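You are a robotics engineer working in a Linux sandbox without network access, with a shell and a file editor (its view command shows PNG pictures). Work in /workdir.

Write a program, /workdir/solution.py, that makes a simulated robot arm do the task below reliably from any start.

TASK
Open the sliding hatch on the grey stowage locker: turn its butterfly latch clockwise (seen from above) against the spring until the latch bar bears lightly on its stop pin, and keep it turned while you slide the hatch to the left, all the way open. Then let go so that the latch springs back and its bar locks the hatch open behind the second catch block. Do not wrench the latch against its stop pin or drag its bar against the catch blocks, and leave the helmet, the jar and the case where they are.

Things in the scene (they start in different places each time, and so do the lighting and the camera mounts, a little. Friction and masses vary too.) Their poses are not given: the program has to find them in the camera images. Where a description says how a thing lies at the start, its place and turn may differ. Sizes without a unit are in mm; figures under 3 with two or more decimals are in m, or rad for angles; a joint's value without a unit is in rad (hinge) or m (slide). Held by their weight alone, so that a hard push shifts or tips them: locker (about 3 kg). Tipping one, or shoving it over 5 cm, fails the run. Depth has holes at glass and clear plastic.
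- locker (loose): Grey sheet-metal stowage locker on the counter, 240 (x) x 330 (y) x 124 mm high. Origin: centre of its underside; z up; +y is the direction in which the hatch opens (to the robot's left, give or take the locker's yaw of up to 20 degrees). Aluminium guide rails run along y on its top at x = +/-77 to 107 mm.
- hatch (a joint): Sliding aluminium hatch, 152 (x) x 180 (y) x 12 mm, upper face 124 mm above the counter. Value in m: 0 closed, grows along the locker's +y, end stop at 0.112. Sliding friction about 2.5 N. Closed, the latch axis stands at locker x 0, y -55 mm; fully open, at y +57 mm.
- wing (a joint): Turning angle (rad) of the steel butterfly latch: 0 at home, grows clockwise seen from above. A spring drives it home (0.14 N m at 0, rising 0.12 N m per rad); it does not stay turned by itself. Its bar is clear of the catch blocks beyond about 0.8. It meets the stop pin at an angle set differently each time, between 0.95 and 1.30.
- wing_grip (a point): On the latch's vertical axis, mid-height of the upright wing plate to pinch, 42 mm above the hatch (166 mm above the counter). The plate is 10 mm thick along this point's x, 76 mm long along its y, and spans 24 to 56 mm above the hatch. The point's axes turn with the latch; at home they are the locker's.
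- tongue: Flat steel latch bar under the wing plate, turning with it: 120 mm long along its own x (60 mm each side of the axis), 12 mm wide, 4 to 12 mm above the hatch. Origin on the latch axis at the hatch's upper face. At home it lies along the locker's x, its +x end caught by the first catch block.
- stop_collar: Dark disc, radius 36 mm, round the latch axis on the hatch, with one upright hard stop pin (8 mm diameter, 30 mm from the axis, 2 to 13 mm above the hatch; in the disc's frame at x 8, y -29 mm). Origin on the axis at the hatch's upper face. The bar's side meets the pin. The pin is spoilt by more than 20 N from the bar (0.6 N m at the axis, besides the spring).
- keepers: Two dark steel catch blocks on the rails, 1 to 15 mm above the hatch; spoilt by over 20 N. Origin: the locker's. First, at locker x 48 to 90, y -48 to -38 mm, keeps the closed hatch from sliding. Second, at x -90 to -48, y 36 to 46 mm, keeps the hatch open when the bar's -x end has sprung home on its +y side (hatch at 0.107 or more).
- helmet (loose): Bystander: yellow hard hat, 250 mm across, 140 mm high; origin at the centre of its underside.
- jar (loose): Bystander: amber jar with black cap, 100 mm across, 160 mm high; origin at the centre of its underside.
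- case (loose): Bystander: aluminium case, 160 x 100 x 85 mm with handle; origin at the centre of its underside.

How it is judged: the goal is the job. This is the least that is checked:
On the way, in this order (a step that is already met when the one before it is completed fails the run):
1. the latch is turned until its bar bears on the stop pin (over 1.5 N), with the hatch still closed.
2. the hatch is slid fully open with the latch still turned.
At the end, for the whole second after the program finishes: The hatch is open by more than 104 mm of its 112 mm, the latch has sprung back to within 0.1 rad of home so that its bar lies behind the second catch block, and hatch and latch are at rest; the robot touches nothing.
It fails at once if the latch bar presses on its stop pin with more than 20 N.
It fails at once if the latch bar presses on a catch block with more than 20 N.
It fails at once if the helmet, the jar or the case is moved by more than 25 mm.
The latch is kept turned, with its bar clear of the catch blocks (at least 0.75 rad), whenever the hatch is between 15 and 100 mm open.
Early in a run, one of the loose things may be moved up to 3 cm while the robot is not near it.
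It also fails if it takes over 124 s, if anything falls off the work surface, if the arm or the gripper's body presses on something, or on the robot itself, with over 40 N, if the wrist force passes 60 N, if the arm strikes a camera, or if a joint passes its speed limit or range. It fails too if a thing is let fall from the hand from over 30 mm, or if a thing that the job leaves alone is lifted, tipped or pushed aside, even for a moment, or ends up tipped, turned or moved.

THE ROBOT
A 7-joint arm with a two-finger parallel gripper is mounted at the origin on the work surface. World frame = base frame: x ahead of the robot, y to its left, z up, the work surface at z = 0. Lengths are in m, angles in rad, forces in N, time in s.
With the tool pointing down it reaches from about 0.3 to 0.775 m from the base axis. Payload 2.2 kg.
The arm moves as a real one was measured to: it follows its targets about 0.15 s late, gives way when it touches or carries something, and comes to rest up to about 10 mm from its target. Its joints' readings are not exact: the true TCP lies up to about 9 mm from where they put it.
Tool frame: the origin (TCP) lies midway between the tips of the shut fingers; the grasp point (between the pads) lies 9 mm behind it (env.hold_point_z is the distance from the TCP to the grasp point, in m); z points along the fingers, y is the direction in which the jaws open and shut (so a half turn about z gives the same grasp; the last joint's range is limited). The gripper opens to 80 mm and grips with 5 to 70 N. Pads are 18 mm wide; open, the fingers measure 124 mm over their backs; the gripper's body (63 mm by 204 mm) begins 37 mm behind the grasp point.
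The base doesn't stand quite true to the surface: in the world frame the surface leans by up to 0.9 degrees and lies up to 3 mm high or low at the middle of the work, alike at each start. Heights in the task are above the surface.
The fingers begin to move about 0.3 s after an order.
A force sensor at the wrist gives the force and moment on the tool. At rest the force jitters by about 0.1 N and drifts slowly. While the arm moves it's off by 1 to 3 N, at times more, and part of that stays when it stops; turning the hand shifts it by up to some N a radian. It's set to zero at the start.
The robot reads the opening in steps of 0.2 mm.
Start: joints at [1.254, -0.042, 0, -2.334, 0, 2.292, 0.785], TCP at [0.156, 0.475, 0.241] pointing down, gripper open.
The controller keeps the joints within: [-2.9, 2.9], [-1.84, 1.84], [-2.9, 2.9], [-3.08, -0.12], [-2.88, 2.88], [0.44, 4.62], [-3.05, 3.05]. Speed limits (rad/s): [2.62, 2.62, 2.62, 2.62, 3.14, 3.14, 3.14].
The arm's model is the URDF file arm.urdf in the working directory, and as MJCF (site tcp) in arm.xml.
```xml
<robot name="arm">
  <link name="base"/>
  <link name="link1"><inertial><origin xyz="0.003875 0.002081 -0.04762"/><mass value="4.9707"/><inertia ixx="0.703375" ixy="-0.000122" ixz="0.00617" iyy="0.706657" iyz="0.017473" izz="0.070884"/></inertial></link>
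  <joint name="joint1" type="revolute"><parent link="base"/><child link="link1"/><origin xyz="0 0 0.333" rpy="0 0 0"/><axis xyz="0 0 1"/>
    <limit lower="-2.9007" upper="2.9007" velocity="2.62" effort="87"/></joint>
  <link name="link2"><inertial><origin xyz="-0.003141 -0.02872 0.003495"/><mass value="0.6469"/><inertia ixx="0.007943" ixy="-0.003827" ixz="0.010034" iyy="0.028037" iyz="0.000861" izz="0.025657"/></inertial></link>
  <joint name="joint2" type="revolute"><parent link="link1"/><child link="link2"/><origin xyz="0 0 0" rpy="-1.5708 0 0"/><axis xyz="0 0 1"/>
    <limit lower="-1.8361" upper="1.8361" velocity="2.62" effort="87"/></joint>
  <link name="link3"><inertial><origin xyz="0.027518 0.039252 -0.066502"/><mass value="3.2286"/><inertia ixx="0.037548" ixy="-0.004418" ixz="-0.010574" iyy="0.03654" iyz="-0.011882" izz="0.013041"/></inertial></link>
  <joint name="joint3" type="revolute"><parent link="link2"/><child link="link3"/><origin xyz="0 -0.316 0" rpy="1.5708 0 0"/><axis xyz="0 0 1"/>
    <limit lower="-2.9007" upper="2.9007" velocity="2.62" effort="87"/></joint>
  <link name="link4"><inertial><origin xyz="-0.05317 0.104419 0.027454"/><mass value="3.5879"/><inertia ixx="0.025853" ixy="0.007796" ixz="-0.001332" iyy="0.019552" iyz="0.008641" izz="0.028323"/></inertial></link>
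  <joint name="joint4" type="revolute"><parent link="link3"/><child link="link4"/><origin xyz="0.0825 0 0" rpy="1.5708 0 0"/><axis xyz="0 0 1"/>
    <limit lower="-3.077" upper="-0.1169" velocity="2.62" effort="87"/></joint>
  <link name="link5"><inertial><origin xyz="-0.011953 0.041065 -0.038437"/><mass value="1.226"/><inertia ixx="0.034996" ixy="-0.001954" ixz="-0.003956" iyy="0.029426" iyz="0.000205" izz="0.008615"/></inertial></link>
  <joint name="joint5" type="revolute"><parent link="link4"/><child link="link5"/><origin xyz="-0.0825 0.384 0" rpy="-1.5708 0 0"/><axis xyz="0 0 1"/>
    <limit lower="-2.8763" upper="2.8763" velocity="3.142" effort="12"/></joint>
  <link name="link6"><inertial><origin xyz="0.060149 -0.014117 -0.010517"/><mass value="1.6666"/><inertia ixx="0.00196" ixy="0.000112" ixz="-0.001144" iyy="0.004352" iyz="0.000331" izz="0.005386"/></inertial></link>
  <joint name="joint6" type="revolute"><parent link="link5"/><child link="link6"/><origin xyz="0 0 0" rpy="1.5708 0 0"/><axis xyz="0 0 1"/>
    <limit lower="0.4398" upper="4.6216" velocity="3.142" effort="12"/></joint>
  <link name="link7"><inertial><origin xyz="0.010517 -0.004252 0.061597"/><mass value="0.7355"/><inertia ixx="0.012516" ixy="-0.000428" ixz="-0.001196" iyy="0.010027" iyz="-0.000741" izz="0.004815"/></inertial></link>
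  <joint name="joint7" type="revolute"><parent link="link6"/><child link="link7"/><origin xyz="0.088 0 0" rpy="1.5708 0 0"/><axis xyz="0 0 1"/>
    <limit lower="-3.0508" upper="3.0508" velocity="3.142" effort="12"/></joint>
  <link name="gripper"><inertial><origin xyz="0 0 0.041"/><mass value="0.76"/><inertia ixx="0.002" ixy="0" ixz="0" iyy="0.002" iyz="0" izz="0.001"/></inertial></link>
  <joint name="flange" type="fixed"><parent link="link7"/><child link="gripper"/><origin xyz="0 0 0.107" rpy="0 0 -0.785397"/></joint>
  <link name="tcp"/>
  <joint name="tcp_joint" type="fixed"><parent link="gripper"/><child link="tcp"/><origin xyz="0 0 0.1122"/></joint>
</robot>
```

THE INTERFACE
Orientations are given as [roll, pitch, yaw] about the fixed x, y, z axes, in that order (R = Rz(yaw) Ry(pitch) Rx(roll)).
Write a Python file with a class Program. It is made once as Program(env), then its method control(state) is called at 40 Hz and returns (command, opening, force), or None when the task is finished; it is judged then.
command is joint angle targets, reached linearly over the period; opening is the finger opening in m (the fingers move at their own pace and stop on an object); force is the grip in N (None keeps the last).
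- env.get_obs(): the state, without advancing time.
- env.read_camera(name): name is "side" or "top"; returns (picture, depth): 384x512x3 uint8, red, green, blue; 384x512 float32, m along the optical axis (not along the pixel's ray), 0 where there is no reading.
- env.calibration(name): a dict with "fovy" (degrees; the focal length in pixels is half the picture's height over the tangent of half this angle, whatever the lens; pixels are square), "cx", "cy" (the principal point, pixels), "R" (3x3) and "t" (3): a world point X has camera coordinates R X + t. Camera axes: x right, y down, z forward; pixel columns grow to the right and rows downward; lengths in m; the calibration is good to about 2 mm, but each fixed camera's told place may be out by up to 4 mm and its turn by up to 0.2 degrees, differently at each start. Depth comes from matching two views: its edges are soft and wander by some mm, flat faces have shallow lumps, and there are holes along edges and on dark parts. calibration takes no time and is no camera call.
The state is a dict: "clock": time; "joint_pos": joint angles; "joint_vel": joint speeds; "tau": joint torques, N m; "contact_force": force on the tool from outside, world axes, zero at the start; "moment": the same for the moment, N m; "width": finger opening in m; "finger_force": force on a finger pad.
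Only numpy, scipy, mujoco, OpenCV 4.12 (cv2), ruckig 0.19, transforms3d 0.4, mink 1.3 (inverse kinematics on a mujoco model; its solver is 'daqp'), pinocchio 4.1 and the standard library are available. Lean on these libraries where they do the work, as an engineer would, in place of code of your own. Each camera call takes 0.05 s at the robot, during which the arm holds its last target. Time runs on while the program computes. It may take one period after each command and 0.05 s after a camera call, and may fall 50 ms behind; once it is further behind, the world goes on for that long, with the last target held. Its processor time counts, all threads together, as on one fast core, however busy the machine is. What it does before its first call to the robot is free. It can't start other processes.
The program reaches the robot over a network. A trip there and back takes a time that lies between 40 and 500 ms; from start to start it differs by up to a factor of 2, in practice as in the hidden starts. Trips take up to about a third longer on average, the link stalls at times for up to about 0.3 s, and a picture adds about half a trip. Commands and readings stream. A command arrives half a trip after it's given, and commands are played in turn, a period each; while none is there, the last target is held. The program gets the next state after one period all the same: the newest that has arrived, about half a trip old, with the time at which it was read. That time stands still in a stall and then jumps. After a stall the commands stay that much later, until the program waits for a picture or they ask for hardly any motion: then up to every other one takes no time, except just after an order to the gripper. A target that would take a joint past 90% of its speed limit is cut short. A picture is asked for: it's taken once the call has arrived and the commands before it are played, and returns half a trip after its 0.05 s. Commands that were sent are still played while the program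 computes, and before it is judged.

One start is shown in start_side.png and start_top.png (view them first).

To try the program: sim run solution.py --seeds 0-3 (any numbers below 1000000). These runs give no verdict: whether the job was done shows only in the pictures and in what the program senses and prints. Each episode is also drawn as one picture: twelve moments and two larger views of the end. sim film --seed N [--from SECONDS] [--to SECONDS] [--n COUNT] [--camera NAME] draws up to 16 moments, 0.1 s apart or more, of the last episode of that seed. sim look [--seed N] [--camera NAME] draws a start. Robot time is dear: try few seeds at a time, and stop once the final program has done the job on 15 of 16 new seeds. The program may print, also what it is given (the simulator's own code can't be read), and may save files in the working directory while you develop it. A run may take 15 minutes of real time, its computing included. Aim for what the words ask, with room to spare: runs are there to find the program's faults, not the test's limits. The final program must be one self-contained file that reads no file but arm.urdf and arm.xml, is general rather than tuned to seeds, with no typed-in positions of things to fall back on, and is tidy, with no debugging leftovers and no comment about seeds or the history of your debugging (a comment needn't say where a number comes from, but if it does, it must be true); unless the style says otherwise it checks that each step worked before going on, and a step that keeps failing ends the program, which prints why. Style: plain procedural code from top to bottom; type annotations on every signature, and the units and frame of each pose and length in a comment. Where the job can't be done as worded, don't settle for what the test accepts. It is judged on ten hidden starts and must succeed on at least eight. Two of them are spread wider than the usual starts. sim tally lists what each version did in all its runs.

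```bash
cd /workdir; ls -la; cat arm.xml; sim --help; nproc
```

View /workdir/start_side.png

View /workdir/start_top.png

```text
total 540
drwxr-xr-x  3 agent agent   4096 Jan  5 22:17 .
drwxr-xr-x 23 root  root    4096 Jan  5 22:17 ..
-rw-r--r--  1 agent agent   3568 Jan  1  1970 arm.urdf
-rw-r--r--  1 agent agent   2540 Jan  1  1970 arm.xml
drwxr-xr-x  2 agent agent   4096 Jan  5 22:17 pics
-rw-r--r--  1 agent agent 261348 Jan  1  1970 start_side.png
-rw-r--r--  1 agent agent 268907 Jan  1  1970 start_top.png
<mujoco model="arm">
  <compiler angle="radian" eulerseq="XYZ"/>
  <worldbody>
    <body name="link1" pos="0 0 0.333" euler="0 0 0">
      <joint name="joint1" axis="0 0 1" range="-2.9007 2.9007" armature="0.178"/>
      <inertial pos="0.003875 0.002081 -0.04762" mass="4.9707" fullinertia="0.703375 0.706657 0.070884 -0.000122 0.00617 0.017473"/>
      <body name="link2" pos="0 0 0" euler="-1.5708 0 0">
        <joint name="joint2" axis="0 0 1" range="-1.8361 1.8361" armature="0.224"/>
        <inertial pos="-0.003141 -0.02872 0.003495" mass="0.6469" fullinertia="0.007943 0.028037 0.025657 -0.003827 0.010034 0.000861"/>
        <body name="link3" pos="0 -0.316 0" euler="1.5708 0 0">
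          <joint name="joint3" axis="0 0 1" range="-2.9007 2.9007" armature="0.163"/>
          <inertial pos="0.027518 0.039252 -0.066502" mass="3.2286" fullinertia="0.037548 0.03654 0.013041 -0.004418 -0.010574 -0.011882"/>
          <body name="link4" pos="0.0825 0 0" euler="1.5708 0 0">
            <joint name="joint4" axis="0 0 1" range="-3.077 -0.1169" armature="0.0147"/>
            <inertial pos="-0.05317 0.104419 0.027454" mass="3.5879" fullinertia="0.025853 0.019552 0.028323 0.007796 -0.001332 0.008641"/>
            <body name="link5" pos="-0.0825 0.384 0" euler="-1.5708 0 0">
              <joint name="joint5" axis="0 0 1" range="-2.8763 2.8763" armature="0.0793"/>
              <inertial pos="-0.011953 0.041065 -0.038437" mass="1.226" fullinertia="0.034996 0.029426 0.008615 -0.001954 -0.003956 0.000205"/>
              <body name="link6" pos="0 0 0" euler="1.5708 0 0">
                <joint name="joint6" axis="0 0 1" range="0.4398 4.6216" armature="0.0414"/>
                <inertial pos="0.060149 -0.014117 -0.010517" mass="1.6666" fullinertia="0.00196 0.004352 0.005386 0.000112 -0.001144 0.000331"/>
                <body name="link7" pos="0.088 0 0" euler="1.5708 0 0">
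                  <joint name="joint7" axis="0 0 1" range="-3.0508 3.0508" armature="0.0268"/>
                  <inertial pos="0.010517 -0.004252 0.061597" mass="0.7355" fullinertia="0.012516 0.010027 0.004815 -0.000428 -0.001196 -0.000741"/>
                  <body name="gripper" pos="0 0 0.107" euler="0 0 -0.785397">
                    <inertial pos="0 0 0.041" mass="0.76" diaginertia="0.002 0.002 0.001"/>
                    <site name="tcp" pos="0 0 0.1122"/>
                  </body>
                </body>
              </body>
            </body>
          </body>
        </body>
      </body>
    </body>
  </worldbody>
</mujoco>usage: sim [-h] {run,look,film,tally} ...

positional arguments:
  {run,look,film,tally}

options:
  -h, --help            show this help message and exit
4
```

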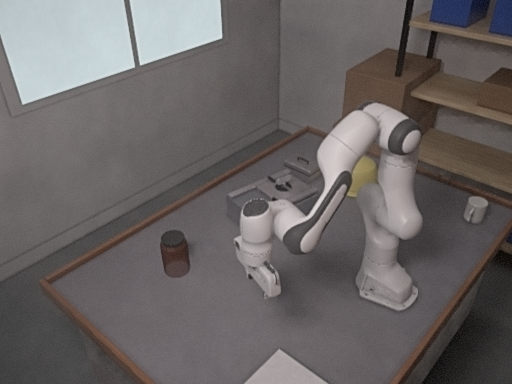

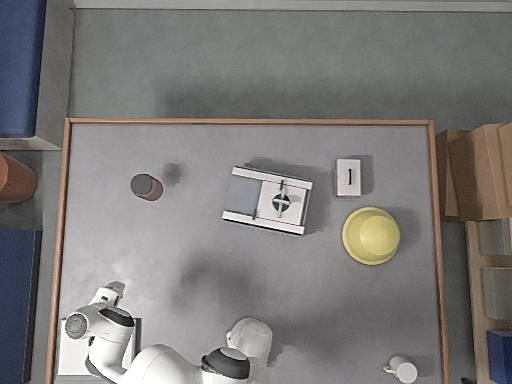

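```bash
cd /workdir; for c in run look film tally; do sim $c --help; done; ls pics; mkdir -p dev data
cat > dev/grab.py <<'E'
import numpy as np, pickle, time
class Program:
    def __init__(s, env):
        s.env=env; s.n=0
    def control(s, st):
        d={'st':st}
        for c in ('top','side'):
            d[c]=[s.env.read_camera(c) for _ in range(4 if c=='top' else 1)]; d['cal'+c]=s.env.calibration(c)
        print(st, s.env.get_obs()['clock'], d['caltop'], d['calside'], s.env.hold_point_z)
        pickle.dump(d,open('data/g_%d.pkl'%int(abs(d['caltop']['t'][0])*1e7),'wb'))
        return None
E
sim run dev/grab.py --seeds 0-5; ls data pics
```

```text
usage: sim run [-h] [--seeds SEEDS] [--film] program

positional arguments:
  program

options:
  -h, --help     show this help message and exit
  --seeds SEEDS
  --film
usage: sim look [-h] [--seed SEED] [--camera CAMERA]

options:
  -h, --help       show this help message and exit
  --seed SEED
  --camera CAMERA
usage: sim film [-h] [--seed SEED] [--from START] [--to STOP] [--n N]
                [--camera CAMERA]

options:
  -h, --help       show this help message and exit
  --seed SEED
  --from START
  --to STOP
  --n N
  --camera CAMERA
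usage: sim tally [-h] [program]

positional arguments:
  program

options:
  -h, --help  show this help message and exit
seed 0: ran (3.22 s)
  peaks (forces smoothed over 0.04 s; joint_speed as a share of its limit): {'wrist_N': 0.04, 'joint_speed': 0.0}
  printed:
    {'clock': 0.0, 'joint_pos': array([ 1.25388192e+00, -4.24608239e-02,  1.34417341e-04, -2.33606594e+00,
           -2.14860618e-07,  2.29226830e+00,  7.85433894e-01]), 'joint_vel': array([-0.00195973, -0.00056055, -0.00158358,  0.00013092,  0.00111376,
            0.00283   ,  0.00035224]), 'tau': array([ 1.26456137e-01, -2.67394433e+01,  1.29260623e-01,  2.11361593e+01,
            4.67076593e-01,  2.38628849e+00,  2.60942600e-02]), 'contact_force': array([0., 0., 0.]), 'moment': array([-0.00237265, -0.00153472, -0.00356884]), 'finger_force': 0.0, 'width': 0.080523} 1.8083 {'fovy': 55.82024679793598, 'cx': 257.76178922704446, 'cy': 191.4508062142102, 'R': array([[-0.00592334, -0.99991966,  0.01120672],
           [-0.99004954,  0.00428848, -0.1406539 ],
           [ 0.14059454, -0.01192835, -0.9899954 ]]), 't': array([-0.03791716,  0.58899579,  1.5039518 ])} {'fovy': 43.61735369735872, 'cx': 261.33462559050054, 'cy': 197.13097175597676, 'R': array([[-0.73826707, -0.67426332,  0.0181852 ],
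           [-0.38719239,  0.40156187, -0.8299579 ],
           [ 0.55230768, -0.61977176, -0.55752954]]), 't': array([0.39848323, 0.33302659, 1.73468208])} 0.0088
seed 1: ran (3.1 s)
  peaks (forces smoothed over 0.04 s; joint_speed as a share of its limit): {'wrist_N': 0.04, 'joint_speed': 0.0}
  printed:
    {'clock': 0.0, 'joint_pos': array([ 1.25390361e+00, -4.24409463e-02,  1.04169085e-04, -2.33608753e+00,
            5.91222155e-06,  2.29232567e+00,  7.85391022e-01]), 'joint_vel': array([-0.00167163,  0.00017112,  0.00217526,  0.00183532,  0.00136107,
            0.00133453,  0.00091668]), 'tau': array([ 1.30199084e-01, -2.67115922e+01,  1.42649653e-01,  2.11693129e+01,
            4.91885983e-01,  2.39698525e+00,  2.56581869e-02]), 'contact_force': array([0., 0., 0.]), 'moment': array([ 0.00352176, -0.00805763,  0.00238393]), 'finger_force': 0.0, 'width': 0.080523} 1.6917 {'fovy': 55.82024679793598, 'cx': 257.76178922704446, 'cy': 191.4508062142102, 'R': array([[-0.02006609, -0.99977653,  0.00665146],
           [-0.98891197,  0.01886805, -0.14729939],
           [ 0.14714097, -0.00953344, -0.98906959]]), 't': array([-0.01590936,  0.58753957,  1.52469157])} {'fovy': 43.61735369735872, 'cx': 261.33462559050054, 'cy': 197.13097175597676, 'R': array([[-0.75453764, -0.65608845, -0.01486296],
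           [-0.35897783,  0.43159172, -0.82756481],
           [ 0.54937044, -0.61909332, -0.5611734 ]]), 't': array([0.41808086, 0.31390761, 1.7540477 ])} 0.0088
seed 2: ran (3.0 s)
  peaks (forces smoothed over 0.04 s; joint_speed as a share of its limit): {'wrist_N': 0.04, 'joint_speed': 0.0}
  printed:
    {'clock': 0.0, 'joint_pos': array([ 1.25393281e+00, -4.24402039e-02,  1.18119042e-04, -2.33606796e+00,
           -1.76856842e-05,  2.29234307e+00,  7.85405477e-01]), 'joint_vel': array([ 0.0012386 ,  0.0009572 ,  0.00122877, -0.0013054 ,  0.00111786,
            0.00032925,  0.00030767]), 'tau': array([ 1.25953693e-01, -2.67371564e+01,  1.01024010e-01,  2.11358555e+01,
            4.74706694e-01,  2.38817870e+00, -4.03108777e-03]), 'contact_force': array([0., 0., 0.]), 'moment': array([ 0.00088694,  0.00462725, -0.00252017]), 'finger_force': 0.0, 'width': 0.080523} 1.575 {'fovy': 55.82024679793598, 'cx': 257.76178922704446, 'cy': 191.4508062142102, 'R': array([[ 0.01474234, -0.99938147,  0.03192712],
           [-0.98949733, -0.01917368, -0.14327385],
           [ 0.14379739, -0.02947961, -0.98916797]]), 't': array([-0.05092037,  0.59118326,  1.52782327])} {'fovy': 43.61735369735872, 'cx': 261.33462559050054, 'cy': 197.13097175597676, 'R': array([[-0.74176653, -0.67060358,  0.00855882],
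           [-0.38127675,  0.41116946, -0.82799017],
           [ 0.55173405, -0.61743867, -0.5606773 ]]), 't': array([0.41195991, 0.34234281, 1.76884026])} 0.0088
seed 3: ran (3.02 s)
  peaks (forces smoothed over 0.04 s; joint_speed as a share of its limit): {'wrist_N': 0.04, 'joint_speed': 0.0}
  printed:
    {'clock': 0.0, 'joint_pos': array([ 1.25391177e+00, -4.24441066e-02,  9.64554690e-05, -2.33607042e+00,
            3.51042968e-05,  2.29231424e+00,  7.85412317e-01]), 'joint_vel': array([ 2.10192126e-04,  1.34603597e-03, -3.40721767e-04, -8.46676680e-04,
            1.63344811e-04, -1.35970572e-03,  5.07441469e-05]), 'tau': array([  0.1542298 , -26.725263  ,   0.11556475,  21.11042044,
             0.47398262,   2.40434417,   0.03147083]), 'contact_force': array([0., 0., 0.]), 'moment': array([-0.00234389, -0.00325843, -0.0049827 ]), 'finger_force': 0.0, 'width': 0.080523} 1.6 {'fovy': 55.82024679793598, 'cx': 257.76178922704446, 'cy': 191.4508062142102, 'R': array([[ 0.02320422, -0.9997205 ,  0.00452682],
           [-0.99245316, -0.02358043, -0.12033577],
           [ 0.12040888, -0.00170036, -0.99272293]]), 't': array([-0.02745929,  0.56858839,  1.54181775])} {'fovy': 43.61735369735872, 'cx': 261.33462559050054, 'cy': 197.13097175597676, 'R': array([[-0.74585327, -0.66595091,  0.01456974],
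           [-0.37106277,  0.39722011, -0.83936202],
           [ 0.55318651, -0.6314472 , -0.54337751]]), 't': array([0.38822928, 0.34180452, 1.7566346 ])} 0.0088
seed 4: ran (3.48 s)
  peaks (forces smoothed over 0.04 s; joint_speed as a share of its limit): {'wrist_N': 0.04, 'joint_speed': 0.0}
  printed:
    {'clock': 0.0, 'joint_pos': array([ 1.25390872e+00, -4.24400332e-02,  1.11994232e-04, -2.33605303e+00,
            1.04366897e-05,  2.29231276e+00,  7.85365249e-01]), 'joint_vel': array([-5.59186993e-04, -6.19500002e-04, -8.56408642e-04,  5.95575665e-04,
            9.18966782e-04, -5.55604073e-04,  4.56359071e-05]), 'tau': array([ 1.35948537e-01, -2.67596964e+01,  1.05387064e-01,  2.11409631e+01,
            4.61312814e-01,  2.42484408e+00, -1.07780087e-02]), 'contact_force': array([0., 0., 0.]), 'moment': array([ 0.00925495, -0.00664729,  0.00993876]), 'finger_force': 0.0, 'width': 0.080523} 2.05 {'fovy': 55.82024679793598, 'cx': 257.76178922704446, 'cy': 191.4508062142102, 'R': array([[ 1.32678856e-02, -9.99911977e-01, -4.12492532e-05],
           [-9.88758723e-01, -1.31137481e-02, -1.48943669e-01],
           [ 1.48930017e-01,  2.01695312e-03, -9.88845682e-01]]), 't': array([-0.02989341,  0.59082111,  1.52811683])} {'fovy': 43.61735369735872, 'cx': 261.33462559050054, 'cy': 197.13097175597676, 'R': array([[-0.75213438, -0.65896788,  0.00743005],
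           [-0.38072109,  0.42529042, -0.82108435],
           [ 0.53790828, -0.62039455, -0.57075851]]), 't': array([0.38936914, 0.3311899 , 1.74517979])} 0.0088
seed 5: ran (4.03 s)
  peaks (forces smoothed over 0.04 s; joint_speed as a share of its limit): {'wrist_N': 0.04, 'joint_speed': 0.0}
  printed:
    {'clock': 0.0, 'joint_pos': array([ 1.25391340e+00, -4.24630317e-02,  1.06354434e-04, -2.33610350e+00,
            1.45569991e-05,  2.29228551e+00,  7.85358679e-01]), 'joint_vel': array([-0.0009559 , -0.00149103,  0.00064719,  0.00010021,  0.00103177,
           -0.00264579, -0.00109665]), 'tau': array([  0.14756515, -26.76646093,   0.13091302,  21.09760075,
             0.45628702,   2.38126193,   0.03745987]), 'contact_force': array([0., 0., 0.]), 'moment': array([-0.00078215,  0.00209357,  0.00335601]), 'finger_force': 0.0, 'width': 0.080523} 2.5833 {'fovy': 55.82024679793598, 'cx': 257.76178922704446, 'cy': 191.4508062142102, 'R': array([[-0.01483431, -0.99963384,  0.02263048],
           [-0.9904933 ,  0.01159554, -0.13707136],
           [ 0.13675875, -0.0244487 , -0.99030263]]), 't': array([-0.0305188 ,  0.57921551,  1.52058789])} {'fovy': 43.61735369735872, 'cx': 261.33462559050054, 'cy': 197.13097175597676, 'R': array([[-0.7533782 , -0.65731302, -0.01899677],
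           [-0.35106355,  0.42646238, -0.83359716],
           [ 0.55603568, -0.62134485, -0.5520461 ]]), 't': array([0.41146361, 0.33130128, 1.75827155])} 0.0088
6 run
data:
g_159093.pkl
g_274592.pkl
g_298934.pkl
g_305188.pkl
g_379171.pkl
g_509203.pkl

pics:
```

```bash
cd /workdir; ls . pics; cat > dev/v.py <<'E'
import pickle,glob,numpy as np,cv2
def cloud(D,c):
    f=192/np.tan(np.radians(c['fovy'])/2); v,u=np.mgrid[:384,:512]
    P=np.dstack([(u-c['cx'])/f*D,(v-c['cy'])/f*D,D]); return (P-c['t'])@c['R']
rows=[];full=[]
for fn in sorted(glob.glob('data/g_*')):
    d=pickle.load(open(fn,'rb')); im,D=d['top'][-1]; W=cloud(D,d['caltop']); z=W[...,2]
    m=((z>.1)&(z<.14)&(D>0)&(W[...,0]>.25)&(W[...,0]<.9)&(abs(W[...,1])<.5)).astype('uint8')
    n,l,s,c=cv2.connectedComponentsWithStats(m); k=1+s[1:,4].argmax(); u,v=c[k].astype(int)
    print(fn,W[v,u],[ (d['top'][i][1]-D)[(D>0)&(d['top'][i][1]>0)&(l==k)].std() for i in range(3)],(d['top'][2][0].astype(float)-im).std())
    a=cv2.resize(im[v-50:v+50,u-55:u+55,::-1],None,fx=5,fy=5,interpolation=cv2.INTER_CUBIC)
    zz=cv2.applyColorMap(np.clip((z-.08)/.11*255,0,255).astype('uint8'),cv2.COLORMAP_TURBO); zz[D==0]=0
    b=cv2.resize(zz[v-50:v+50,u-55:u+55],None,fx=5,fy=5,interpolation=cv2.INTER_NEAREST)
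    rows.append(np.vstack([a,b])); full.append(im[...,::-1])
cv2.imwrite('a.png',np.hstack(rows[:3]));cv2.imwrite('b.png',np.hstack(rows[3:]))
cv2.imwrite('c.png',np.vstack([np.hstack(full[:3]),np.hstack(full[3:])]))
E
python dev/v.py
```

View /workdir/a.png

View /workdir/b.png

View /workdir/c.png

```text
.:
arm.urdf
arm.xml
data
dev
pics
start_side.png
start_top.png

pics:
data/g_159093.pkl [0.50174442 0.10043317 0.11893565] [np.float32(0.005146701), np.float32(0.0052278885), np.float32(0.0052241697)] 3.165191794906885
data/g_274592.pkl [ 0.63729283 -0.091691    0.12093734] [np.float32(0.0056084692), np.float32(0.0055354647), np.float32(0.005748039)] 3.6500775076463325
data/g_298934.pkl [0.59431624 0.00599087 0.11681151] [np.float32(0.0052408343), np.float32(0.005279986), np.float32(0.0054447986)] 3.6925914517476635
data/g_305188.pkl [0.53094641 0.16217615 0.12010168] [np.float32(0.0051598665), np.float32(0.0052311323), np.float32(0.0052438965)] 3.7397970029242695
data/g_379171.pkl [0.48617984 0.00760687 0.12494622] [np.float32(0.0049012057), np.float32(0.0052269557), np.float32(0.0051552695)] 3.5062624706942547
data/g_509203.pkl [0.54655704 0.06630704 0.12781128] [np.float32(0.005216018), np.float32(0.0051690377), np.float32(0.005296827)] 3.9395790950278373
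```

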